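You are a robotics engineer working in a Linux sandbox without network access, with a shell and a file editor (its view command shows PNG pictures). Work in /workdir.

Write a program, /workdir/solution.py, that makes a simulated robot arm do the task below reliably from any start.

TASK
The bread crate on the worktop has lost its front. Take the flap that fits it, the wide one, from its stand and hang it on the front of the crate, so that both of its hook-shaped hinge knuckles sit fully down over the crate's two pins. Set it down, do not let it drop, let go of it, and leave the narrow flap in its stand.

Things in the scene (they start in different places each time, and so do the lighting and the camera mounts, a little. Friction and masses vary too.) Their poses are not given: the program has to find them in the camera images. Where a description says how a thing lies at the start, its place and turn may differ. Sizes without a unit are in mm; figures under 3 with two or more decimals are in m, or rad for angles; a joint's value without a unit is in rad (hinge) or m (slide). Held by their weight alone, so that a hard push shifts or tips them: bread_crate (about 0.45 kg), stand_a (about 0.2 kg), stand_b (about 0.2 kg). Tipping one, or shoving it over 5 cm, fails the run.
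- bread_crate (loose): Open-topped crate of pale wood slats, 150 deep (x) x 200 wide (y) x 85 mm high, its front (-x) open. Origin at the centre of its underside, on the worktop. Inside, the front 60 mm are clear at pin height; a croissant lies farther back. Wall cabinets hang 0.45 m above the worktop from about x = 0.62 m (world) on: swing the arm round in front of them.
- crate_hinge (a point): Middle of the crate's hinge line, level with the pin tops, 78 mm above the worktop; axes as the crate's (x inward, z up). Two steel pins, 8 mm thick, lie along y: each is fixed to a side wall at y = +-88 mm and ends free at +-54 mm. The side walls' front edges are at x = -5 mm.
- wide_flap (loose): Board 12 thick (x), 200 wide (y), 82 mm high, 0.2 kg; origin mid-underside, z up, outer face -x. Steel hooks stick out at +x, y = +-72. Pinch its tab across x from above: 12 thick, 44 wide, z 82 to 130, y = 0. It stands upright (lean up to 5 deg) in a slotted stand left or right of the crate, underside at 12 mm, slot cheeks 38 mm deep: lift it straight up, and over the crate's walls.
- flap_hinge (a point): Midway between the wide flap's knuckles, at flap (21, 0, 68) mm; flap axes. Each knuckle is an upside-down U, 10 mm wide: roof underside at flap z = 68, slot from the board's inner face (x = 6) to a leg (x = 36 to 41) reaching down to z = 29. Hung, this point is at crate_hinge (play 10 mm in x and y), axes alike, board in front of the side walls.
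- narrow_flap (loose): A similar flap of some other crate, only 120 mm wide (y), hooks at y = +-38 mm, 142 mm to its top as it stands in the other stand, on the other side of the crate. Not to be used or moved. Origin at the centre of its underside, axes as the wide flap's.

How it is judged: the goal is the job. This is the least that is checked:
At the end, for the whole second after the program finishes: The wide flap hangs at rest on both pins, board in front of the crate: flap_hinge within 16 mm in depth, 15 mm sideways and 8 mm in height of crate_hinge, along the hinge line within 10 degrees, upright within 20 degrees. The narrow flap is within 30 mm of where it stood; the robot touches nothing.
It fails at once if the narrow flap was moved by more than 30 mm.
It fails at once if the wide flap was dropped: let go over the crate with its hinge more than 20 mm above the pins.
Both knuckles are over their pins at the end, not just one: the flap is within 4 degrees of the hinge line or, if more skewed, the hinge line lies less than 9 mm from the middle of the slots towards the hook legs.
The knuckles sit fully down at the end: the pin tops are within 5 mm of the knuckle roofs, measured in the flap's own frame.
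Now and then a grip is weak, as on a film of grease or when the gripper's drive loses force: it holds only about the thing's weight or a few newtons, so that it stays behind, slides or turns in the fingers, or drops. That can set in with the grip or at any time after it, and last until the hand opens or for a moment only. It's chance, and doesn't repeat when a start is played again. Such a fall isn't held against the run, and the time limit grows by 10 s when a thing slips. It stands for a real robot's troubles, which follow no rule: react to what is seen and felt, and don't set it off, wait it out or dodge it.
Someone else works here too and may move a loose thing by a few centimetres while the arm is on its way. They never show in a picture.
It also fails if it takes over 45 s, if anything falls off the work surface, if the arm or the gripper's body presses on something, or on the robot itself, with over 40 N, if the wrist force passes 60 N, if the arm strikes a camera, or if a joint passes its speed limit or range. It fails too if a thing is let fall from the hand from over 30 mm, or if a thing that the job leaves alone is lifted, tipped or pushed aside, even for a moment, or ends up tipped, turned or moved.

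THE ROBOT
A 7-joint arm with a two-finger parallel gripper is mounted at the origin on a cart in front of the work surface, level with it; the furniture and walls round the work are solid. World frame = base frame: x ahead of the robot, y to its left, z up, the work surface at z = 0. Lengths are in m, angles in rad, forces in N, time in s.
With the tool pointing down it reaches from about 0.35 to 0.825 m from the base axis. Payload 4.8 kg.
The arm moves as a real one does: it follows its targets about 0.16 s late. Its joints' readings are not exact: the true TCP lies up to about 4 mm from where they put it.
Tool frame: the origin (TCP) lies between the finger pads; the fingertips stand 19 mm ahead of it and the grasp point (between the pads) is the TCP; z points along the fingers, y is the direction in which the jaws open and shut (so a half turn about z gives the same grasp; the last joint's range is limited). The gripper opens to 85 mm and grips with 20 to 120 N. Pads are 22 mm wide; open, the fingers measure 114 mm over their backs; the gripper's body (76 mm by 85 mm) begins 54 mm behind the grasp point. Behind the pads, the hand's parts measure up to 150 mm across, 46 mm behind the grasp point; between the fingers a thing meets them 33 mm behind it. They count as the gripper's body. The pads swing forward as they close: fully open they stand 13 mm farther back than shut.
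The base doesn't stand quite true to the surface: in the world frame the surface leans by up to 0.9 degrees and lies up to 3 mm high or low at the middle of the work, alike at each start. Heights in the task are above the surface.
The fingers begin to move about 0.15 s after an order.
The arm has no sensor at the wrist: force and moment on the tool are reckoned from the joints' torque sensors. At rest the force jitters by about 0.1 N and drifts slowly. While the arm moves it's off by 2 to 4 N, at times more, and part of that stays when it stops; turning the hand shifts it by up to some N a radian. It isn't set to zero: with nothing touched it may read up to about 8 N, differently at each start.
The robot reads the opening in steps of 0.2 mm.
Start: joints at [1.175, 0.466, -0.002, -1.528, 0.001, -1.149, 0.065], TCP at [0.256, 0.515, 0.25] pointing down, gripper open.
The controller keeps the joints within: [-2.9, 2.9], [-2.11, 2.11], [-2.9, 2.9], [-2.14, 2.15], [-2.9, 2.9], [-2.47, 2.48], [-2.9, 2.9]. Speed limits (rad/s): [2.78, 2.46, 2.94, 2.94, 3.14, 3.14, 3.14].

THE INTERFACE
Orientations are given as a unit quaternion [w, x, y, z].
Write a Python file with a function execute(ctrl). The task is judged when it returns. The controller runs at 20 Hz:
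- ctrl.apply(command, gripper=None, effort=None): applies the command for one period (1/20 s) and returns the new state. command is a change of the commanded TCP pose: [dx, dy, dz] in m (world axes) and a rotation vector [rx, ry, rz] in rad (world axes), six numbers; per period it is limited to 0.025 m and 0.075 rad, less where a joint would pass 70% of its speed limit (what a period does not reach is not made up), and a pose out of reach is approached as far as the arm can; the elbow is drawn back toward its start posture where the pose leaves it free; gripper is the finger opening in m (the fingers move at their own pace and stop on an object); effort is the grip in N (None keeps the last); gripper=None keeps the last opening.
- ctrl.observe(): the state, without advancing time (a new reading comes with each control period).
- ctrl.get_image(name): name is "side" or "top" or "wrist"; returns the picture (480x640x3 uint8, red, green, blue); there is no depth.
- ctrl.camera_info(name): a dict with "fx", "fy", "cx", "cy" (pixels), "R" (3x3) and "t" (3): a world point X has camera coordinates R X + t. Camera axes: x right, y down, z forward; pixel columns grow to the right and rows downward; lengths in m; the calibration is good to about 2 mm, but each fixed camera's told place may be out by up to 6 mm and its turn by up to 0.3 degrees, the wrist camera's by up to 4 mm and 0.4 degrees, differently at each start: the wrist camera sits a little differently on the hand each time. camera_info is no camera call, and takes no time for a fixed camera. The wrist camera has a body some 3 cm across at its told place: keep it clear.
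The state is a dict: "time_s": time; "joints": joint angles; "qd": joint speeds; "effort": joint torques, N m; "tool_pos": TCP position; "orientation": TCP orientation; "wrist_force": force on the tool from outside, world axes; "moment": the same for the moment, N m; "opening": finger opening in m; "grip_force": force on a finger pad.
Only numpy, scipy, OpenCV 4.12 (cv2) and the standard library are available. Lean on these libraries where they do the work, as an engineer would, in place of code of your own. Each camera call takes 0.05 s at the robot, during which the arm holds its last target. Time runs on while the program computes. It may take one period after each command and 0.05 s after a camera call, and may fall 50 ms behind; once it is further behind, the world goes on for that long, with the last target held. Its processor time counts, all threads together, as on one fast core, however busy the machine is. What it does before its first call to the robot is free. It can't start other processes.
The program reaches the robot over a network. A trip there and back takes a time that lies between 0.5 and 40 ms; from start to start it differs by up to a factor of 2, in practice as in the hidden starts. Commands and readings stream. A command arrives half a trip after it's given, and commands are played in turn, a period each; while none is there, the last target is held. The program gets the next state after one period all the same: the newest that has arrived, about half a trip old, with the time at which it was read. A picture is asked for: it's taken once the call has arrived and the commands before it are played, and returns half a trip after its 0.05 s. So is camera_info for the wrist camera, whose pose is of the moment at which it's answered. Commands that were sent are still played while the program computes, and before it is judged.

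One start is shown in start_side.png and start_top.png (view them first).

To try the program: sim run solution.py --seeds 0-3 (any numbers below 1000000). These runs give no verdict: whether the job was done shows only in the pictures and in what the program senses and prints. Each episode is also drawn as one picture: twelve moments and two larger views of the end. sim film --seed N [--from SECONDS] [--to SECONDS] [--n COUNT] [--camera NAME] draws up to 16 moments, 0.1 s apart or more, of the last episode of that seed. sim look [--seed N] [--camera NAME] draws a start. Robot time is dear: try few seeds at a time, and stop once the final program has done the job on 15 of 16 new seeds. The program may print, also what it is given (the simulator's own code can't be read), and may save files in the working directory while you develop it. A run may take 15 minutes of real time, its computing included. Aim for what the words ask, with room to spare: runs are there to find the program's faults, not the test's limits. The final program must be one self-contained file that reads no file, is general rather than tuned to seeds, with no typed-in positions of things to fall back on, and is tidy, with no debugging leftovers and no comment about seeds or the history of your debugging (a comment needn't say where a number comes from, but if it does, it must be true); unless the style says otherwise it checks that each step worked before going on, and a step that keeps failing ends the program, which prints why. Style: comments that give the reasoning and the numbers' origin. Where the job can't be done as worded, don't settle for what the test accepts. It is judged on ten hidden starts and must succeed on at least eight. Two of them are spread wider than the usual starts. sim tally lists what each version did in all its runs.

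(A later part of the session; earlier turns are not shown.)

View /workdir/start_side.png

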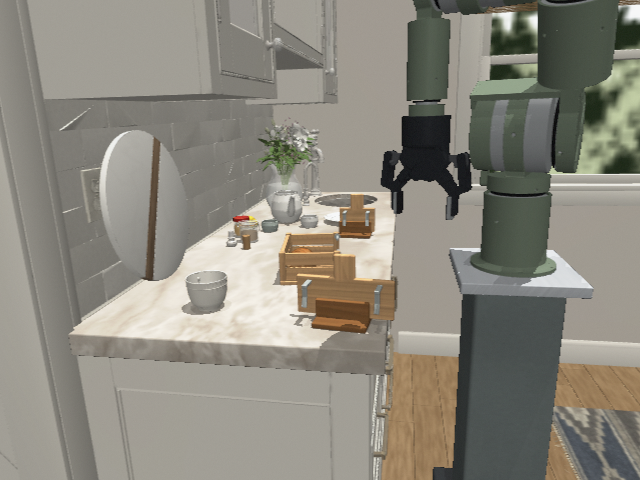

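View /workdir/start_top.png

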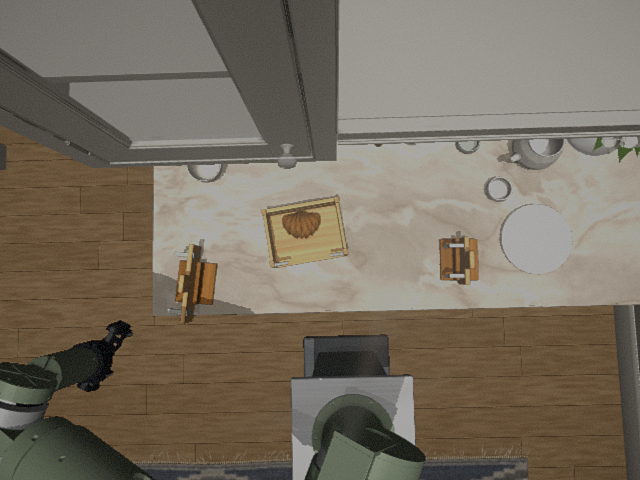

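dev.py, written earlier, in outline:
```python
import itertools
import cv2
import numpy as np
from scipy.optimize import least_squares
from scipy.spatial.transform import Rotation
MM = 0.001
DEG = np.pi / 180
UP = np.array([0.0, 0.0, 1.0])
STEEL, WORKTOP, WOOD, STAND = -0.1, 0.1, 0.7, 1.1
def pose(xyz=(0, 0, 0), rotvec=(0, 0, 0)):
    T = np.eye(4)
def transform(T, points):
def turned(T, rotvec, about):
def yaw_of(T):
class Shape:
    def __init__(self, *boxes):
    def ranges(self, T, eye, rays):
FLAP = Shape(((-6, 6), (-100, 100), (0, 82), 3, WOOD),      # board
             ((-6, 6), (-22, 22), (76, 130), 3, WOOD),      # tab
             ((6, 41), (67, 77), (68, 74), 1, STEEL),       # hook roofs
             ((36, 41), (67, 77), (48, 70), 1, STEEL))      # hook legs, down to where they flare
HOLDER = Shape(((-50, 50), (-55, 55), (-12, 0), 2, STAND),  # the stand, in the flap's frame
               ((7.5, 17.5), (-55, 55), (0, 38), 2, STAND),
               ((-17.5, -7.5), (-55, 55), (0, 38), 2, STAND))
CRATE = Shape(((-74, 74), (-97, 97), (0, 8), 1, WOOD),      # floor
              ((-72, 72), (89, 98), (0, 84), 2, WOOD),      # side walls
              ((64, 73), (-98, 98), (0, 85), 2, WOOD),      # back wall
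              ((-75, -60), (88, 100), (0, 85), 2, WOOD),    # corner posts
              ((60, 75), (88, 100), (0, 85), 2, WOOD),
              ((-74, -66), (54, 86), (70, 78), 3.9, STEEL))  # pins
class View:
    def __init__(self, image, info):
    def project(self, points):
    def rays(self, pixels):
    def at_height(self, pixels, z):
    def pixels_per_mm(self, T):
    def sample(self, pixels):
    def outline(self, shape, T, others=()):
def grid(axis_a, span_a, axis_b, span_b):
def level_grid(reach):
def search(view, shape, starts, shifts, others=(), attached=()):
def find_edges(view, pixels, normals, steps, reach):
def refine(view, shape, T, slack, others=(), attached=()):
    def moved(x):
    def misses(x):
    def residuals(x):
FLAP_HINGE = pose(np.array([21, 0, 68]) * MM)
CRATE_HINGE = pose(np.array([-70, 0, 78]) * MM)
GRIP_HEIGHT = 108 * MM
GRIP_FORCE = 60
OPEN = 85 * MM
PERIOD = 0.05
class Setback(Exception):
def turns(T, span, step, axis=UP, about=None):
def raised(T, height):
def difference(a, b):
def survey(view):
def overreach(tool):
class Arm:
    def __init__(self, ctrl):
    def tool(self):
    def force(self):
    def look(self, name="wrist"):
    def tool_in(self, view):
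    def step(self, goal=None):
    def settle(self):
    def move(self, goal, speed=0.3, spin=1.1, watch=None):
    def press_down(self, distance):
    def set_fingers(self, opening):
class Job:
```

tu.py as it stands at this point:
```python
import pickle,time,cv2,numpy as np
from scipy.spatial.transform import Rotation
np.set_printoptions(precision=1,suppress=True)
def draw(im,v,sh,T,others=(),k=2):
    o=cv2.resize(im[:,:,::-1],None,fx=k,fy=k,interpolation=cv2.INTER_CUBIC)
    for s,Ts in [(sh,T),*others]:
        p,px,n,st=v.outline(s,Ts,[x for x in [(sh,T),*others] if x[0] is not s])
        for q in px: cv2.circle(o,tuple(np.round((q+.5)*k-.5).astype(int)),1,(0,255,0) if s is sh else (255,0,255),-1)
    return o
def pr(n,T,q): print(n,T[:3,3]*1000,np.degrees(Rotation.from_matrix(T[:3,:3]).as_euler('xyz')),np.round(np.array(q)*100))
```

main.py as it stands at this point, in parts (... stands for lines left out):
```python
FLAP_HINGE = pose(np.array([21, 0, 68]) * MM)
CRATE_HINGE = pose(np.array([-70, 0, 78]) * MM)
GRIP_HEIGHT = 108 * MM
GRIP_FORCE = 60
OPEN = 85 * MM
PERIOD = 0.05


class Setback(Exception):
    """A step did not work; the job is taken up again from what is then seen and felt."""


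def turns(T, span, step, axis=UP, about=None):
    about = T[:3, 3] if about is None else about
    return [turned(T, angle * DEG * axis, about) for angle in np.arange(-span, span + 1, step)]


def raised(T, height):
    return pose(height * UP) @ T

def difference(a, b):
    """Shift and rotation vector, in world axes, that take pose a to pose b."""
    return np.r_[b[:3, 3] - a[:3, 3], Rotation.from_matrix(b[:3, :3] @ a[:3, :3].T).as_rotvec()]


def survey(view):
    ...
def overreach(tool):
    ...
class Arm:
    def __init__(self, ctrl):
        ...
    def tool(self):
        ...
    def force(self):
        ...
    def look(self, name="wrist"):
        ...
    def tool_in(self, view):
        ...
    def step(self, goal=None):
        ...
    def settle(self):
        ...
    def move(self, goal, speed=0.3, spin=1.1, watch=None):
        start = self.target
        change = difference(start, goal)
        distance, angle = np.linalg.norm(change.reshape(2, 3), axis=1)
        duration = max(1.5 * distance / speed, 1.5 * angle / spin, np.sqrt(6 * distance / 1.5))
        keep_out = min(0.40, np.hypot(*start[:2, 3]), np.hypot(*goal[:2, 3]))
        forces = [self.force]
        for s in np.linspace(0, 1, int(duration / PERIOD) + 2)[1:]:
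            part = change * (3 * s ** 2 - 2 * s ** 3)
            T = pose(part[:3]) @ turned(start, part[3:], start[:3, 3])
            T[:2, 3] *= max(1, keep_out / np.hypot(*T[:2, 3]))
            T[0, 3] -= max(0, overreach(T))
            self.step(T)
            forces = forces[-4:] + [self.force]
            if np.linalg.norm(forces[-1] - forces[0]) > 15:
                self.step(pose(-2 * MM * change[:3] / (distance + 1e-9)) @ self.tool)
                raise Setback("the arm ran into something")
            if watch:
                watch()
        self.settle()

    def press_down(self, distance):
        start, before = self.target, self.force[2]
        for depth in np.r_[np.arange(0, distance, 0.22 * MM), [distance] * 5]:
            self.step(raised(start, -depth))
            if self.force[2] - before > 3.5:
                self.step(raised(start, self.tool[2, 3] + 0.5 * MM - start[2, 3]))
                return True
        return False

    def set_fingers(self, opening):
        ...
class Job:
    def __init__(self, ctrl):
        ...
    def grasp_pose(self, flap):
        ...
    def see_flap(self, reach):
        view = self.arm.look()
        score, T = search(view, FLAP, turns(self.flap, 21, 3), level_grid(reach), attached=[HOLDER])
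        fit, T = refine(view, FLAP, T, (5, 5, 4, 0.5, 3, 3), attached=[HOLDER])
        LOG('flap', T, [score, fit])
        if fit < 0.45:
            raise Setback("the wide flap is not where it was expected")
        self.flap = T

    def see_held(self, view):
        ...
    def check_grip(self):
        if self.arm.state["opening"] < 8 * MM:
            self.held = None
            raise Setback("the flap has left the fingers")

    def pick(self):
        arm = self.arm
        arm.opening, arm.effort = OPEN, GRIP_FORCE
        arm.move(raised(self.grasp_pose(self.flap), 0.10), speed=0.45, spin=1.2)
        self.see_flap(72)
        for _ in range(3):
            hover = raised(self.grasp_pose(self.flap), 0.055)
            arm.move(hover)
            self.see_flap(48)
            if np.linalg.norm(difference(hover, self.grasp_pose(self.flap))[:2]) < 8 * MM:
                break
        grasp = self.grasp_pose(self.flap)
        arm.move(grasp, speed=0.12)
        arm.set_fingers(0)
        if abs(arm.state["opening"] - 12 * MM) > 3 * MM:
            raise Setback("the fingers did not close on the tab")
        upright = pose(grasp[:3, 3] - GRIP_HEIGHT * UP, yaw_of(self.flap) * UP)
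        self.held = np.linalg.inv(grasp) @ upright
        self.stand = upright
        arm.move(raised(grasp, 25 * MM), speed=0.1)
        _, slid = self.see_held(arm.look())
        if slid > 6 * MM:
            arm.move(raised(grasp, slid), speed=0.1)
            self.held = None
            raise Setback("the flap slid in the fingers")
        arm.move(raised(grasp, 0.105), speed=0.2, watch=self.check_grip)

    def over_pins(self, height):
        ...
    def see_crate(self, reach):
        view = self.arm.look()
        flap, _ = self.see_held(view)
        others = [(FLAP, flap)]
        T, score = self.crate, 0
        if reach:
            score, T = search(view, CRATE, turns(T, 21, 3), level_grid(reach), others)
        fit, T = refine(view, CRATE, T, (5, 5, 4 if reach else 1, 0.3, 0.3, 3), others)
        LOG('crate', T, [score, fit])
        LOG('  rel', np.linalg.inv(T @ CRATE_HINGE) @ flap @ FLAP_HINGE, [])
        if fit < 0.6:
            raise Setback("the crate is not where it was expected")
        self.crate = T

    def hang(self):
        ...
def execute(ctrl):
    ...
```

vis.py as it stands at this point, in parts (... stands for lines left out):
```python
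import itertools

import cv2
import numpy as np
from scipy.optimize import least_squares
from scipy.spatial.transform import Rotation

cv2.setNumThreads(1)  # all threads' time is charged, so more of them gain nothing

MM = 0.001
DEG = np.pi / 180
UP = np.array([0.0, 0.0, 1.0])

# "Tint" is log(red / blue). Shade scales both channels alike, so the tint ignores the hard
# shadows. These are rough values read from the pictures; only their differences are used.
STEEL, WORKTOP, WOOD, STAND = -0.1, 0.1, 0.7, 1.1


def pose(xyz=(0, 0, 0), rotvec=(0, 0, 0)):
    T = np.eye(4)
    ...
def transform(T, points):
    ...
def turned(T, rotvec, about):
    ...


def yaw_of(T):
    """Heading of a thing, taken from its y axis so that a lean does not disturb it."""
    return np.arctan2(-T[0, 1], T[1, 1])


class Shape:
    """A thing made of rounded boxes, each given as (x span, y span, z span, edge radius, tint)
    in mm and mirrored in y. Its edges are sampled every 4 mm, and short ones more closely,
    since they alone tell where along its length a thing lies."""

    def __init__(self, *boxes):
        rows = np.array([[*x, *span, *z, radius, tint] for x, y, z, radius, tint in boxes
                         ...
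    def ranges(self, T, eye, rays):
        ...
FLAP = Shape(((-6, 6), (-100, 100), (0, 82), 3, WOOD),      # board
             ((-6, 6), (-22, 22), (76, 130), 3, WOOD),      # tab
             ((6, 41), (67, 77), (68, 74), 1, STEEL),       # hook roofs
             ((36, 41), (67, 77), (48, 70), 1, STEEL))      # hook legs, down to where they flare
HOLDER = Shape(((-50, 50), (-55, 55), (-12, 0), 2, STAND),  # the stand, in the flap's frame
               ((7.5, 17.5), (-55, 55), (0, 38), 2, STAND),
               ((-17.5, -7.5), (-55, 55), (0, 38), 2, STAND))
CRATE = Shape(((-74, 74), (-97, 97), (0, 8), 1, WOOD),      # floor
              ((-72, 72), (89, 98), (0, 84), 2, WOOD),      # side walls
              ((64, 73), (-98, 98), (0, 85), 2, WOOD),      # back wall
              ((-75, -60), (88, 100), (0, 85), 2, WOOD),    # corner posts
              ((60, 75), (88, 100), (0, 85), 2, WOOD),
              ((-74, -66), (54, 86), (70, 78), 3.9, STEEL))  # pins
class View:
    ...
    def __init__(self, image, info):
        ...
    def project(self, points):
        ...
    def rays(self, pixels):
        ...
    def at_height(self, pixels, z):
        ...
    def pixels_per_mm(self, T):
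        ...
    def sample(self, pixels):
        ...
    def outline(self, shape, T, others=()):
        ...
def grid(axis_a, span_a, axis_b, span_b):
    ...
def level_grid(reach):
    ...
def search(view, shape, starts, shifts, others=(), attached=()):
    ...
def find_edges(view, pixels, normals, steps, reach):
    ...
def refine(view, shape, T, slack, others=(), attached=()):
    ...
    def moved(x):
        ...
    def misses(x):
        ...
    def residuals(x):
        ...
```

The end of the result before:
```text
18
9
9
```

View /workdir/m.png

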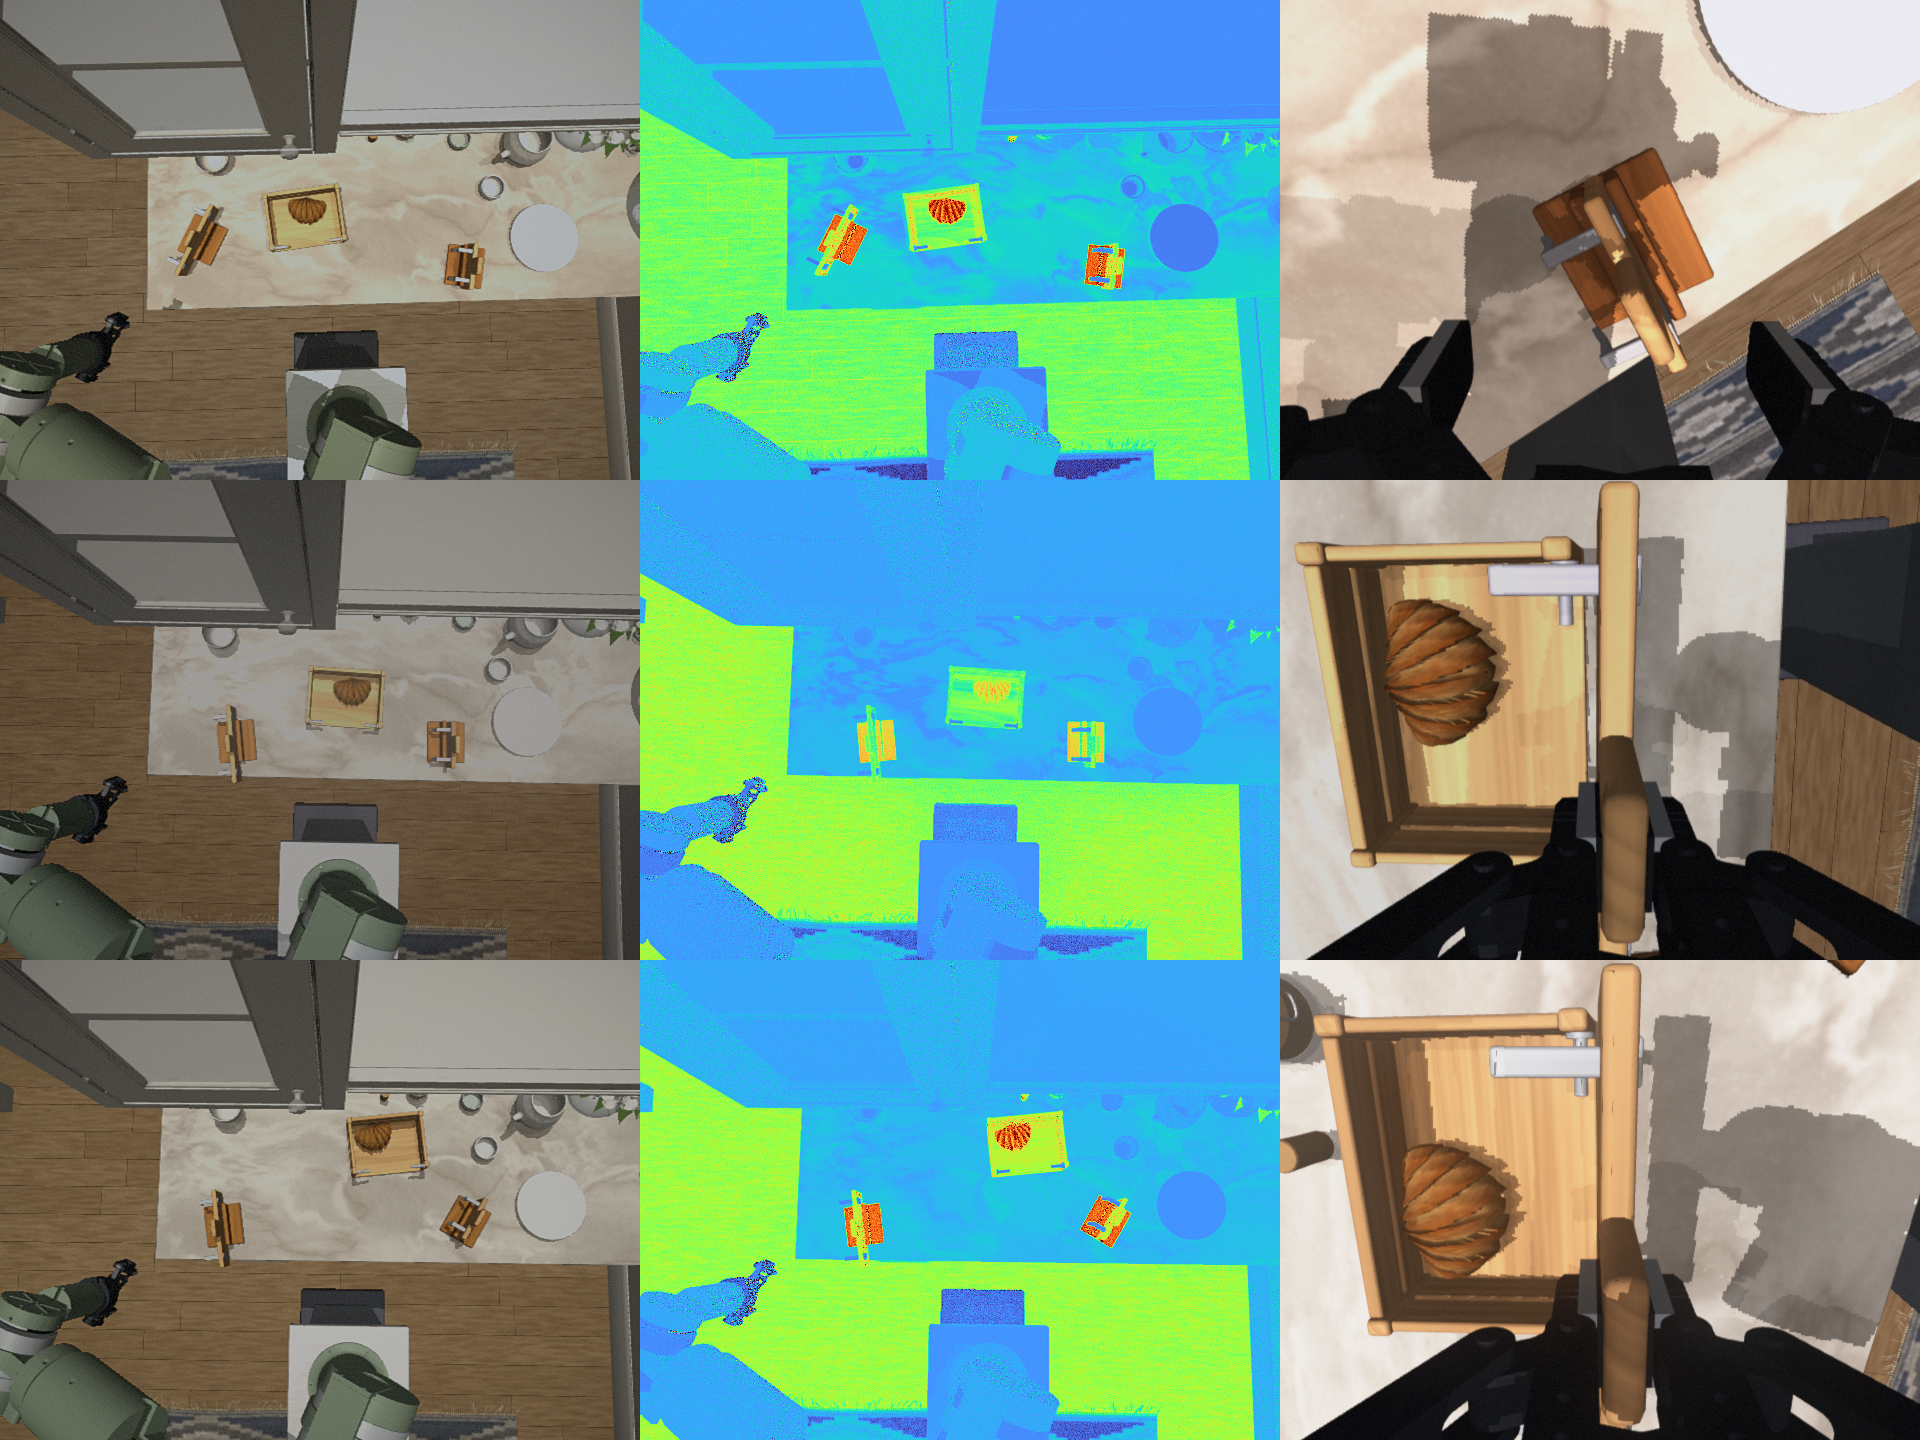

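```bash
cd /workdir; cat > head.py <<'E'
"""Takes the wide flap from its stand and hangs it on the bread crate's pins.

Things are found by fitting the outlines of simple box models to the pictures: roughly in the top
camera's, then closely in the wrist camera's. Over the crate the wrist camera sees the held flap
and the pins in one picture, so the errors of the camera mount and of the arm cancel there.
Every step is checked; after a setback the job goes on from what is then seen and felt.

Poses are 4x4 matrices, in the world frame unless said otherwise.
"""
E
cat > main.py <<'E'


def locate(view, shape, starts, shifts, slack, others=(), attached=()):
    """Search, then fit. The expected pose, starts[0], is also fitted as it is: where little of
    a thing shows, the search can be drawn to a neighbour's edge, and the fit tells which is right."""
    _, found = search(view, shape, starts, shifts, others, attached)
    return max((refine(view, shape, T, slack, others, attached) for T in (starts[0], found)),
               key=lambda result: result[0])


def headings(T, span, step):
    """T, followed by T turned about the vertical by up to `span` degrees each way."""
    angles = sorted(range(-span, span + 1, step), key=abs)
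    return [turned(T, angle * DEG * UP, T[:3, 3]) for angle in angles]


def survey(view):
    """Finds the crate, and the wide flap standing in its stand, in a top picture."""
    # The floor has the tint of wood, so only the worktop is searched. Its front and left edges
    # lie at x = 0.32 and y = 0.53 in the top picture.
    rows, columns = np.indices(view.tint.shape).reshape(2, -1)
    x, y, _ = view.at_height(np.c_[columns, rows], 0).T.reshape(3, *view.tint.shape)
    worktop = (x > 0.335) & (x < 0.75) & (np.abs(y) < 0.51)
    wood = (worktop & (view.tint > np.median(view.tint[worktop]) + 0.2)).astype(np.uint8)
    # Overexposed wood pales and steel has no colour, so holes in the blobs are filled.
    wood = cv2.morphologyEx(wood, cv2.MORPH_CLOSE, np.ones((3, 3), np.uint8))
    depth = distance_transform_edt(binary_fill_holes(wood))

    def take_thickest_spot():
        _, radius, _, pixel = cv2.minMaxLoc(depth)
        cv2.circle(depth, pixel, int(1.7 * radius) + 2, 0, -1)
        return view.at_height([pixel], 40 * MM)[0] * [1, 1, 0]  # the things' middle height

    # The crate is the thickest blob; its open front faces the robot.
    fit, crate = locate(view, CRATE, headings(pose(take_thickest_spot()), 60, 4), level_grid(48),
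                        (5, 5, 2, 0.3, 0.3, 3))
    if fit < 0.4:
        raise Setback("the crate is not to be seen from above")
    corners = transform(crate, list(itertools.product(*zip(CRATE.low.min(0), CRATE.high.max(0)))))
    cv2.fillConvexPoly(depth, cv2.convexHull(view.project(corners).round().astype(np.int32)), 0)

    # The stands come next. The wide model fits about twice as well at the wide flap as at the
    # narrow one, and the wrist camera checks the choice before anything is touched.
    spots = [pose(take_thickest_spot() + 12 * MM * UP) for _ in range(2)]
    found = [search(view, FLAP, headings(spot, 180, 4), level_grid(36), attached=[HOLDER])
             for spot in spots]
    _, flap = max(found, key=lambda result: result[0])
    fit, flap = refine(view, FLAP, flap, (5, 5, 2, 0.3, 1, 3), attached=[HOLDER])
    LOG('survey', crate, []); LOG('   flap', flap, [fit] + [f[0] for f in found])
    if fit < 0.4:
        raise Setback("the wide flap is not to be seen standing; if it has fallen flat, "
                      "its tab cannot be pinched from above")
    return crate, flap


# ---------------------------------------------------------------------------------------------
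# Moving

PERIOD = 0.05
OPEN = 85 * MM
GRIP = 60  # N: thirty times the flap's weight, with as much again in reserve


def difference(a, b):
    """Shift and rotation vector, in world axes, that take pose a to pose b."""
    return np.r_[b[:3, 3] - a[:3, 3], Rotation.from_matrix(b[:3, :3] @ a[:3, :3].T).as_rotvec()]


def overreach(tool):
    """By how much (in x) the wrist housing would come nearer than 5 mm to the wall cabinets.

    By the joint readings and the fixed cameras, the housing is a drum of 50 mm radius, 347 mm
    behind the TCP, that juts out 145 mm to the arm's left; it is taken as a capsule 130 mm long.
    After a fast swing it was seen turned up to 7 degrees further forward than at rest.
    """
    radius = 50 * MM
    wrist = transform(tool, [0, 0, -347 * MM])
    bearing = np.arctan2(wrist[1], wrist[0]) - 7 * DEG
    axis = wrist + np.linspace(0, 130 * MM, 14)[:, None] * [-np.sin(bearing), np.cos(bearing), 0]
    # A door knob (triangulated in the fixed cameras) stands proud of the cabinet fronts at
    # x = 0.62. A paraboloid round it makes the limit continuous.
    knob, reach = np.array([0.593, 0.107, 0.568]), radius + 16 * MM
    at_knob = knob[0] - reach + np.sum((axis[:, 1:] - knob[1:]) ** 2, 1) / (2 * reach)
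    return np.max(axis[:, 0] - np.minimum(0.62 - radius, at_knob)) + 5 * MM


class Arm:
    """Keeps track of the commanded pose and moves it smoothly, watching the force."""

    def __init__(self, ctrl):
        self.ctrl = ctrl
        self.state = ctrl.observe()
        self.home = self.target = self.tool
        self.opening, self.effort = OPEN, GRIP
        self.mount = np.linalg.inv(self.tool) @ self.look().frame  # wrist camera in the tool frame

    @property
    def tool(self):
        turn = Rotation.from_quat(self.state["orientation"], scalar_first=True)
        return pose(self.state["tool_pos"], turn.as_rotvec())

    @property
    def force(self):
        return np.array(self.state["wrist_force"])

    def look(self, camera="wrist"):
        return View(self.ctrl.get_image(camera), self.ctrl.camera_info(camera))

    def tool_in(self, view):
        """The tool's pose at the moment of a wrist picture."""
        return view.frame @ np.linalg.inv(self.mount)

    def step(self, goal=None):
        """One period towards a pose, within the controller's limits, or holding still."""
        change = np.zeros(6) if goal is None else difference(self.target, goal)
        change /= max(1, np.linalg.norm(change[:3]) / 0.025, np.linalg.norm(change[3:]) / 0.075)
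        self.target = pose(change[:3]) @ turned(self.target, change[3:], self.target[:3, 3])
        self.state = self.ctrl.apply(change, gripper=self.opening, effort=self.effort)

    def settle(self):
        """Waits out the arm's lag of about three periods, then until it is all but still."""
        for tick in range(12):
            before = self.tool
            self.step()
            shift, turn = np.linalg.norm(difference(before, self.tool).reshape(2, 3), axis=1)
            if tick >= 3 and shift < 0.5 * MM and turn < 0.1 * DEG:
                break
        # The arm settles within some 3 mm. A greater gap means the controller cut a command short.
        shift, turn = np.linalg.norm(difference(self.target, self.tool).reshape(2, 3), axis=1)
        if shift > 8 * MM or turn > 2 * DEG:
            self.target = self.tool

    def move(self, goal, speed=0.3, watch=None):
        """Moves along a line, bent where need be round the base and the cabinets. `speed` is the
        peak; `watch` is called every period."""
        start = self.target
        change = difference(start, goal)
        distance, angle = np.linalg.norm(change.reshape(2, 3), axis=1)
        # A cubic ramp peaks at 1.5 times its mean speed and accelerates by 6 d / t^2. Turning at
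        # 1.1 rad/s keeps the joints under the controller's 70 %; 1.5 m/s^2 adds little to the
        # load on the grip.
        duration = max(1.5 * distance / speed, 1.5 * angle / 1.1, np.sqrt(6 * distance / 1.5))
        inner = min(0.40, np.hypot(*start[:2, 3]), np.hypot(*goal[:2, 3]))  # reach ends at 0.35
        forces = [self.force]
        for s in np.linspace(0, 1, int(duration / PERIOD) + 2)[1:]:
            part = change * (3 * s ** 2 - 2 * s ** 3)
            T = pose(part[:3]) @ turned(start, part[3:], start[:3, 3])
            T[:2, 3] *= max(1, inner / np.hypot(*T[:2, 3]))
            T[0, 3] -= max(0, overreach(T))
            self.step(T)
            # The force reading drifts by several N as the hand moves, so only a jump counts.
            forces = forces[-4:] + [self.force]
            if np.linalg.norm(forces[-1] - forces[0]) > 15:
                self.step(pose(-2 * MM * change[:3] / (distance + 1e-9)) @ self.tool)
                raise Setback("the arm ran into something")
            if watch:
                watch()
        self.settle()

    def lower_until_touch(self, distance):
        """Creeps down until the load rests, or for `distance` at most. The arm is stiff and late:
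        16 mm/s at contact gave 55 N in a trial, so it goes at 4 mm/s. Returns whether it touched."""
        start, before = self.target, self.force[2]
        for depth in np.r_[np.arange(0, distance, 4 * MM * PERIOD), [distance] * 4]:
            self.step(pose(-depth * UP) @ start)
            if self.force[2] - before > 3.5:  # the flap's 2 N, and clear of the reading's noise
                # Take the target back to where the arm is, or it would go on pressing.
                self.step(pose((self.tool[2, 3] + 0.5 * MM - start[2, 3]) * UP) @ start)
                return True
        return False

    def set_fingers(self, opening):
        """Orders an opening and waits until the fingers have started (0.15 s) and stopped."""
        self.opening = opening
        for tick in range(20):
            before = self.state["opening"]
            self.step()
            if tick >= 4 and abs(self.state["opening"] - before) < 0.3 * MM:
                break


# ---------------------------------------------------------------------------------------------
# The job

FLAP_HINGE = pose(np.array([21, 0, 68]) * MM)    # in the flap's frame
CRATE_HINGE = pose(np.array([-70, 0, 78]) * MM)  # in the crate's: 5 mm behind its front
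PINCH_HEIGHT = 108 * MM  # the pads cover the tab, whose top stays 11 mm short of the palm
LIFT = 108 * MM          # puts the flap's underside some 35 mm above the crate's 85 mm walls
TRIES = 6


class Job:
    def __init__(self, ctrl):
        self.arm = Arm(ctrl)
        self.crate = None
        self.flap = None       # where the flap rests, or last rested; None if that is unknown
        self.on_crate = False  # whether that place is the crate rather than the stand
        self.held = None       # the flap's pose in the tool frame while it is held

    def advance(self):
        """Does the next part of the job. Returns True once the flap is seen to hang."""
        if self.flap is None:
            if np.linalg.norm(difference(self.arm.target, self.arm.home)) > 10 * MM:
                self.arm.move(self.arm.home, speed=0.45)  # out of the top camera's way
            self.crate, self.flap = survey(self.arm.look("top"))
            self.on_crate = False
        if self.held is None:
            if not self.on_crate:
                self.arm.move(self.grasp_pose(100 * MM), speed=0.45)
            self.see_flap()
            if self.on_crate and self.hangs():
                return True
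            self.pick()
        self.hang()
        self.see_flap()
        if not self.hangs():
            raise Setback("the flap does not hang properly")
        return True

    def back_off(self):
        """After a setback: opens the hand if it is empty and rises clear of everything."""
        if self.held is None:
            self.arm.set_fingers(OPEN)
        T = self.arm.target
        self.arm.move(pose(max(0, 0.225 - T[2, 3]) * UP) @ T, speed=0.15)

    # Looking

    def see_flap(self):
        """Measures the resting flap from above, allowing for its having been moved by 7 cm."""
        view = self.arm.look()
        if self.on_crate:
            # It may lean anywhere from upright until its underside meets the side walls.
            hinge = (self.flap @ FLAP_HINGE)[:3, 3]
            starts = [turned(T, lean * DEG * self.flap[:3, 1], hinge)
                      for T in headings(self.flap, 8, 4) for lean in (0, -6, 6)]
            fit, flap = locate(view, FLAP, starts, level_grid(40), (5, 5, 8, 1.5, 5, 3))
        else:
            fit, flap = locate(view, FLAP, headings(self.flap, 21, 3), level_grid(72),
                               (5, 5, 4, 0.3, 3, 3), attached=[HOLDER])
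        LOG('flap', flap, [fit])
        # The wide flap fits by 0.6 to 0.9, the narrow one by 0.3 or less.
        if fit < 0.42:
            self.flap = None
            raise Setback("the wide flap is not where it was expected")
        self.flap = flap
        if self.on_crate:
            self.see_crate(view, flap)

    def see_held(self):
        """Measures how the flap sits in the fingers. Returns the picture and the flap's pose."""
        self.feel_grip()
        view = self.arm.look()
        tool = self.arm.tool_in(view)
        backdrop = [] if self.on_crate else [(HOLDER, self.flap)]
        # Between the pads it can only slide and turn about the jaws' axis. The fit follows a
        # slide by itself; turns are tried if it fits poorly, and must do clearly better.
        fit, flap = 0, None
        for turn in (0, 7, -7, 14, -14):
            start = turned(tool @ self.held, turn * DEG * tool[:3, 1], tool[:3, 3])
            result = refine(view, FLAP, start, (3, 6, 20, 2 if turn else 1, 0.5, 1), backdrop)
            if result[0] > fit + 0.08:
                fit, flap = result
            if fit > 0.8:
                break
        if fit < 0.35:
            raise Setback("the flap is not to be seen in the fingers")
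        self.held = np.linalg.inv(tool) @ flap
        LOG('held', np.linalg.inv(self.held), [fit, self.arm.state['grip_force']])
        return view, flap

    def see_crate(self, view, flap):
        """Measures the crate behind the flap, allowing for its having been moved by 7 cm."""
        fit, crate = locate(view, CRATE, headings(self.crate, 21, 3), level_grid(72),
                            (5, 5, 3, 0.3, 0.3, 3), [(FLAP, flap)])
        LOG('crate', crate, [fit])
        LOG('  rel', np.linalg.inv(crate @ CRATE_HINGE) @ flap @ FLAP_HINGE, [])
        if fit < 0.55:
            raise Setback("the crate is not where it was expected")
        self.crate = crate

    def hinge_gap(self, flap):
        """The flap's hinge as seen from the crate's: offsets in mm, and turns in degrees."""
        gap = difference(np.eye(4), np.linalg.inv(self.crate @ CRATE_HINGE) @ flap @ FLAP_HINGE)
        return gap / np.repeat([MM, DEG], 3)

    def hangs(self):
        """Whether both knuckles are down on their pins: within the 10 mm of play and 5 mm of
        height, give or take the measurement, level, square to the crate and nearly upright."""
        return np.all(np.abs(self.hinge_gap(self.flap)) < [12, 12, 6, 3.5, 18, 3.5])

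    def feel_grip(self):
        if self.arm.state["opening"] < 8 * MM:  # the tab is 12 mm thick
            self.held = None
            raise Setback("the flap has left the fingers")
        if self.arm.state["grip_force"] < GRIP / 2:
            self.arm.effort = 2 * GRIP

    # Picking

    def grasp_pose(self, above=0.0):
        """The tool pose that pinches the tab, drawn back by `above` along the flap."""
        # Of the two ways round, take the one with the camera (tool +x) on the far side. The turn
        # to the crate then ends with the last joint near 90 degrees, well within its range.
        heading = -90 * DEG if np.cos(yaw_of(self.flap) - 65 * DEG) > 0 else 90 * DEG
        plumb = pose(PINCH_HEIGHT * UP, heading * UP) @ pose(rotvec=(np.pi, 0, 0))

        def at(tilt, height):
            return self.flap @ pose(height * UP) @ plumb @ pose(rotvec=(0, tilt, 0))

        # Tilting about the jaws' axis leaves the pinch as it is but draws the wrist away from
        # the cabinets. Take the least tilt that leaves a further 5 mm all the way up.
        tilt = min(np.arange(0, 25, 2) * DEG,
                   key=lambda a: max(overreach(at(a, 0)), overreach(at(a, LIFT)), -5 * MM))
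        return at(tilt, above)

    def pick(self):
        arm = self.arm
        arm.opening, arm.effort = OPEN, GRIP
        # Look again with the fingertips some 15 mm over the tab, until the flap is right below.
        for _ in range(3):
            arm.move(self.grasp_pose(55 * MM))
            self.see_flap()
            if np.linalg.norm(difference(arm.target, self.grasp_pose(55 * MM))[:3]) < 8 * MM:
                break
        else:
            raise Setback("the flap does not stay put")
        grasp, along = self.grasp_pose(), self.flap[:3, 2]
        arm.move(grasp, speed=0.12)
        arm.set_fingers(0)
        if abs(arm.state["opening"] - 12 * MM) > 3 * MM:
            raise Setback("the fingers did not close on the tab")
        self.held = np.linalg.inv(arm.tool) @ self.flap

        # See that it comes along while the stand's 38 mm cheeks would still catch it.
        first_lift = 25 * MM
        try:
            self.see_held()
            before = self.held
            arm.move(pose(first_lift * along) @ grasp, speed=0.1)
            self.see_held()
        except Setback:
            self.held = None
            raise
        slid = -(np.linalg.inv(before) @ self.held)[2, 3]
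        if slid > 4 * MM or arm.state["grip_force"] < 10:  # two looks agree within 2 mm
            if slid < first_lift - 4 * MM:
                arm.move(pose((slid + 4 * MM) * along) @ grasp, speed=0.05)
            arm.lower_until_touch(6 * MM)
            self.held = None
            raise Setback("the grip is weak; the flap was set back")
        arm.move(pose(LIFT * along) @ grasp, speed=0.2, watch=self.feel_grip)

    # Hanging

    def hung_pose(self, above=0.0):
        """The flap's pose on the pins, drawn back by `above` along its own height.

        It leans 4 degrees with its top to the robot: that is part of the way it will swing when
        let go, and it keeps the wrist 25 mm further from the cabinets. Standing off by 1 mm
        leaves 6 mm between its underside and the side walls.
        """
        hinge = pose((self.crate @ CRATE_HINGE)[:3, 3], yaw_of(self.crate) * UP)
        lean = pose((-1 * MM, 0, 0), (0, -4 * DEG, 0))
        return hinge @ lean @ pose(above * UP) @ np.linalg.inv(FLAP_HINGE)

    def bring(self, above, speed):
        self.arm.move(self.hung_pose(above) @ np.linalg.inv(self.held), speed, self.feel_grip)

    def measure_miss(self):
        """Looks at flap and crate; returns how far the hinge is beside its way down."""
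        view, flap = self.see_held()
        self.see_crate(view, flap)
        miss = np.linalg.inv(self.hung_pose() @ FLAP_HINGE) @ flap @ FLAP_HINGE
        return np.hypot(*miss[:2, 3]), flap

    def hang(self):
        arm = self.arm
        # Line up over the walls. What is left is made up in the first 30 mm of the way down.
        for speed in (0.3, 0.15, 0.15):
            self.bring(LIFT, speed)
            if self.measure_miss()[0] < 12 * MM:
                break
        else:
            raise Setback("the flap cannot be brought over the pins")
        # From here on a flap that slips out lands on the crate.
        self.flap, self.on_crate = self.hung_pose(), True

        # At 50 mm the hooks' legs, 39 mm long, are still above the pins: last chance to correct.
        self.bring(50 * MM, 0.12)
        if self.measure_miss()[0] > 6 * MM:
            raise Setback("the flap is not in line with the pins")
        # The height is seen to about 3 mm; the rest of the way is felt. A slippery flap settles
        # without a force to feel, so it is the picture that decides.
        self.bring(6 * MM, 0.07)
        touched = arm.lower_until_touch(12 * MM)
        LOG('felt', arm.tool, [touched])
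        miss, flap = self.measure_miss()
        if miss > 8 * MM or abs(self.hinge_gap(flap)[2]) > (6 if touched else 4):
            raise Setback("the knuckles did not come down on the pins")

        # Open slowly at first, so that the flap swings against the crate on the finger.
        for opening in np.arange(12, 36, 3) * MM:
            arm.opening = opening
            arm.step()
        arm.set_fingers(OPEN)
        # Free, it leans until the 10 mm gap closes 68 mm below the pins: about 9 degrees.
        self.held = None
        self.flap = turned(flap, -5 * DEG * flap[:3, 1], (flap @ FLAP_HINGE)[:3, 3])
        arm.move(pose(100 * MM * flap[:3, 2]) @ arm.target, speed=0.25)


def execute(ctrl):
    job = Job(ctrl)
    failures = []
    while len(failures) < TRIES:
        try:
            if failures:
                job.back_off()
            job.advance()
            print("Done: the wide flap hangs on both pins.")
            return
        except Setback as why:
            print(f"Setback at {job.arm.state['time_s']:.1f} s: {why}.")
            failures.append(str(why))
            if failures.count(str(why)) == 3:
                break
    print(f"Giving up: {failures[-1]}.")
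E
python3 - <<'E'
s=open('main.py').read()
s=s.replace('''        """Does the next part of the job. Returns True once the flap is seen to hang."""''','''        """Does whatever is left of the job; returns once the flap is seen to hang."""''')
s=s.replace("                return True\n            self.pick()","                return\n            self.pick()").replace('''properly")
        return True
''','''properly")
''').replace("def advance","def finish").replace("job.advance","job.finish")
open('main.py','w').write(s)
s=open('vis.py').read()
s=s.replace("from scipy.optimize","from scipy.ndimage import binary_fill_holes, distance_transform_edt\nfrom scipy.optimize")
s=s.replace('''# "Tint" is''','''
class Setback(Exception):
    """A step did not work."""


# "Tint" is''')
# move the tint constants under the vision heading
a=s.index('# "Tint" is');b=s.index('def pose(')
t=s[a:b];s=s[:a]+s[b:]
s=s.replace("class Shape:","# "+"-"*93+"\n# Seeing\n\n"+t+"class Shape:")
open('vis.py','w').write(s)
E
cat > mk.sh <<'E'
cat head.py vis.py main.py wrap.py > dev.py
cat head.py vis.py main.py | grep -v '^ *LOG(' > solution.py
E
sh mk.sh
for s in $(seq 100 139); do sim look --seed $s --camera top; done | awk '{print $2}' > looks.txt
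cat > t4.py <<'E'
from dev import *
import dev,glob
from tu import draw
np.set_printoptions(suppress=True,precision=3)
L,_=pickle.load(open('d/e0.pkl','rb'));ci=L[0]['top'][1]
X=[(cv2.imread(f)[:,:,::-1],ci) for f in open('looks.txt').read().split()]
for f in sorted(glob.glob('d/[0-9]*.pkl')):
    S,I=pickle.load(open(f,'rb'));X.append(I[1][1:3])
O=[]
for im,ci in X:
    v=View(im,ci)
    try:
        c,f=survey(v);print(dev._LOG[-2][15:],dev._LOG[-1][15:])
        o=draw(im,v,FLAP,f,[(CRATE,c)],k=2)
    except Setback as e: print(e);o=cv2.resize(im,None,fx=2,fy=2)
    O.append(cv2.resize(o[230:680,280:1120],(336,180),interpolation=cv2.INTER_AREA))
O+=[O[0]*0]*(-len(O)%6)
cv2.imwrite('m.png',np.vstack([np.hstack(O[i:i+6]) for i in range(0,len(O),6)]))
E
python3 t4.py
```

View /workdir/m.png

```text
[606.1 -71.1  -0.8] [  0.   0. -11.] [] [496.5 231.3  11.9] [-0.  -0.1 72.9] [0.52 0.37 0.25]
[633.6 -21.4  -2.3] [-0.  -0.1  0.7] [] [ 385.6 -258.    11.2] [ 0.1  0.2 96.4] [0.71 0.43 0.35]
[515.9  20.7  -1.1] [ 0.  -0.1 -2.9] [] [ 486.4 -195.8   11.6] [ -0.    0.9 120.3] [0.78 0.48 0.29]
[471.  -86.5  -0.7] [-0.1  0.   8.2] [] [396.3 289.9  11.9] [-0.  -0.  96.4] [0.72 0.5  0.26]
[532.7 117.1   0.8] [ 0.   0.1 -7.8] [] [460.1 397.1  11.7] [-0.   0.2 69.7] [0.9  0.33 0.58]
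[553.3 104.1  -1. ] [-0.  -0.   2.2] [] [ 519.9 -276.3   11.1] [-0.   0.7 90.6] [0.83 0.55 0.29]
[525.  107.7   0.3] [-0.   0.2 -1.6] [] [440.4 429.5  12. ] [ 0.1 -0.2 70.1] [0.97 0.61 0.32]
[544.2 -29.6  -0.6] [-0.1  0.1  6.6] [] [ 446.1 -363.2   11.5] [ 0.1  0.5 89.5] [0.89 0.66 0.27]
[599.2 -77.2   0.5] [ 0.   0.  -4.6] [] [ 505.2 -326.8   11.9] [ 0.  -0.  88.6] [0.85 0.67 0.27]
[645.3 -31.6   0.6] [ 0.   0.1 -4.5] [] [503.9 225.1  12.1] [ 0.  -0.1 58.5] [0.87 0.33 0.54]
[485.2 -25.8  -0.3] [-0.   0.1 -1.3] [] [441.5 423.7  11.2] [ 0.  -0.8 83.9] [0.98 0.62 0.31]
[ 595.1 -104.5    1.4] [0.  0.1 4.8] [] [430.2 365.3  11.9] [-0.   0.5 91.8] [0.97 0.67 0.26]
[498.  -82.7  -0.6] [ -0.1   0.1 -10.2] [] [407.3 331.5  11.7] [ 0.   0.4 82.9] [0.79 0.28 0.52]
[558.8   4.8  -2. ] [ 0.  -0.1  0.9] [] [ 484.7 -339.9   10.9] [-0.   0.2 81.9] [0.76 0.43 0.32]
[ 563.9 -138.    -0.1] [-0.   0.   4.2] [] [513.7 275.8  11.8] [-0.  -0.3 58.9] [0.84 0.3  0.58]
[553.3  18.3  -0.6] [0.1 0.  7.2] [] [ 523.2 -351.2   11.7] [ 0.   0.2 81.4] [0.91 0.58 0.22]
[517.5  18.7   0.4] [0.  0.  8.8] [] [ 476.  -194.7   12. ] [-0.  -0.2 91.6] [0.51 0.3  0.39]
[ 634.2 -143.6   -2. ] [-0.1 -0.1 -4.6] [] [ 483.8 -304.8   11.4] [-0.   0.2 58.3] [0.78 0.43 0.3 ]
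[535.5 -46.8  -1.7] [-0.1 -0.1 -7.4] [] [ 463.4 -291.5   10.7] [ -0.    0.9 102.6] [0.89 0.58 0.35]
[582.7 -32.   -1.2] [ 0.   0.  -6.4] [] [476.9 194.2  11.9] [-0.  -0.6 76.6] [0.68 0.55 0.27]
[524.1 -82.4  -0.8] [-0.  -0.1  3.9] [] [429.2 271.6  11.8] [-0.  -0.8 66. ] [0.75 0.48 0.27]
[618.  -81.8  -2.2] [-0.1 -0.1  2.2] [] [ 493.2 -344.8   11. ] [ 0.   0.3 99.2] [0.59 0.38 0.22]
[662.7 -51.2   0.5] [ 0.1  0.  -5.2] [] [543.3 335.   12. ] [ 0.   0.  61.6] [0.59 0.4  0.26]
[553.3 -38.3  -0.3] [-0.  0. -8.] [] [ 408.8 -295.1   11.4] [ 0.   0.3 90.5] [0.67 0.49 0.36]
[616.3 -46.6  -1.1] [-0.2  0.1  6.4] [] [411.9 395.1  11.3] [  0.    0.1 110.7] [0.85 0.26 0.53]
[658.5 -45.6  -0.7] [ 0.  -0.1 -8.3] [] [ 548.4 -242.    11.7] [ -0.    0.3 113.1] [0.63 0.39 0.28]
[565.2 -13.7   0.5] [ 0.1 -0.   7.7] [] [429.3 226.9  11.9] [-0.  -0.6 80.7] [0.73 0.51 0.34]
[563.  -93.1  -0.3] [-0.  -0.   9.3] [] [503.5 381.6  11.5] [-0.1  0.1 82.5] [0.94 0.55 0.26]
[590.1  68.3   0.1] [ 0.   0.  11.2] [] [ 516.6 -238.3   11.6] [ -0.1   0.3 104.8] [0.87 0.62 0.32]
[486.1  13.7   0.7] [-0.   0.1  7.4] [] [ 411.2 -314.8   11.6] [ 0.   0.4 61.8] [0.82 0.53 0.31]
[ 506.4 -104.5   -1.3] [-0.  -0.1 -0.7] [] [398.5 315.   11.8] [ 0.  -0.3 96.5] [0.73 0.31 0.48]
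[547.8   3.4  -1.6] [ 0.  -0.  -9.1] [] [488.8 208.2  11.6] [ 0.  -0.5 87.8] [0.88 0.6  0.33]
[562.8 118.1  -1.2] [-0.  -0.1  7.1] [] [462.1 308.6  11.8] [-0.  -0.5 91.9] [0.9  0.65 0.26]
[590.2  19.7  -1.4] [ 0. -0.  3.] [] [ 512.9 -162.6   11.6] [ 0.   0.5 87.6] [0.83 0.58 0.22]
[552.3 -89.7   0.5] [-0.   0.1  6.8] [] [489.7 221.   11.9] [-0.   0.1 56.6] [0.82 0.29 0.58]
[ 584.7 -106.6   -1.8] [-0.1 -0.1 10.5] [] [484.3 369.7  11. ] [-0.  -0.5 78.7] [0.83 0.26 0.45]
[506.3   3.4  -2.1] [ 0.  -0.1 -4.6] [] [ 434.4 -212.9   11.6] [ 0.   0.6 79.1] [0.75 0.53 0.3 ]
[596.5 -26.    0.5] [0.1 0.  4. ] [] [477.8 193.5  11.9] [-0.  -0.6 57.7] [0.72 0.29 0.53]
[489.7  81.6  -1. ] [0.  0.  9.8] [] [ 416.4 -179.2   11.8] [ 0.   0.1 68.2] [0.7  0.45 0.25]
[636.3 -67.5  -1.1] [ -0.   -0.  -11.3] [] [ 488.1 -312.3   11.4] [-0.   0.7 80.3] [0.85 0.55 0.33]
[555.9  25.8   0.2] [ 0.   0.1 10.1] [] [ 522.  -287.4   11.6] [ -0.    0.6 100.9] [0.85 0.67 0.36]
[559.9 -72.1   0.6] [ -0.    0.1 -10.9] [] [408.6 260.6  11.9] [ 0.  -0.3 49. ] [0.85 0.29 0.53]
[543.3 -39.3   0. ] [ 0.   0.  -5.2] [] [453.1 174.   11.8] [-0.  -0.4 55. ] [0.76 0.33 0.55]
[640.4 -92.2  -0.1] [-0.  0.  6.] [] [410.  343.3  11.9] [ 0.  -0.  98.3] [0.79 0.32 0.57]
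[577.7 -98.4   0.7] [0.1 0.1 1.8] [] [ 491.5 -350.    11.8] [ 0.  -0.  54.8] [0.81 0.5  0.33]
[527.  120.6  -0.2] [ 0.1  0.  -7.3] [] [ 494.1 -207.2   11.9] [ 0.   0.2 66.1] [0.79 0.55 0.36]
[536.2 -18.    0.7] [ 0.   0.1 -5.6] [] [ 463.7 -213.6   12. ] [-0.   0.  76.9] [0.77 0.5  0.31]
[565.  -70.4   0.9] [-0.   0.  -9.3] [] [ 514.  -253.6   11.9] [-0.   0.1 73.6] [0.78 0.54 0.31]
[625.2 -70.9  -0.3] [ -0.    0.  -10.1] [] [ 540.2 -267.9   11.8] [-0.   0.4 69.4] [0.8  0.5  0.31]
[551.   95.3   0.4] [0.  0.1 6.6] [] [498.2 378.7  11.7] [ 0.  -0.3 62.9] [0.88 0.32 0.66]
[531.6 -95.1   0.4] [ 0.1  0.1 -8.3] [] [ 431.1 -304.    11.6] [-0.   0.1 72. ] [0.88 0.64 0.25]
[522.  -78.1   0.6] [ 0.1  0.  -6.1] [] [ 451.9 -358.4   11.5] [-0.   0.4 64.4] [0.85 0.64 0.33]
[536.3  -8.5   0.4] [ 0.   0.1 -2.9] [] [406.3 281.7  12. ] [ 0.  -0.  96.7] [0.54 0.4  0.28]
```

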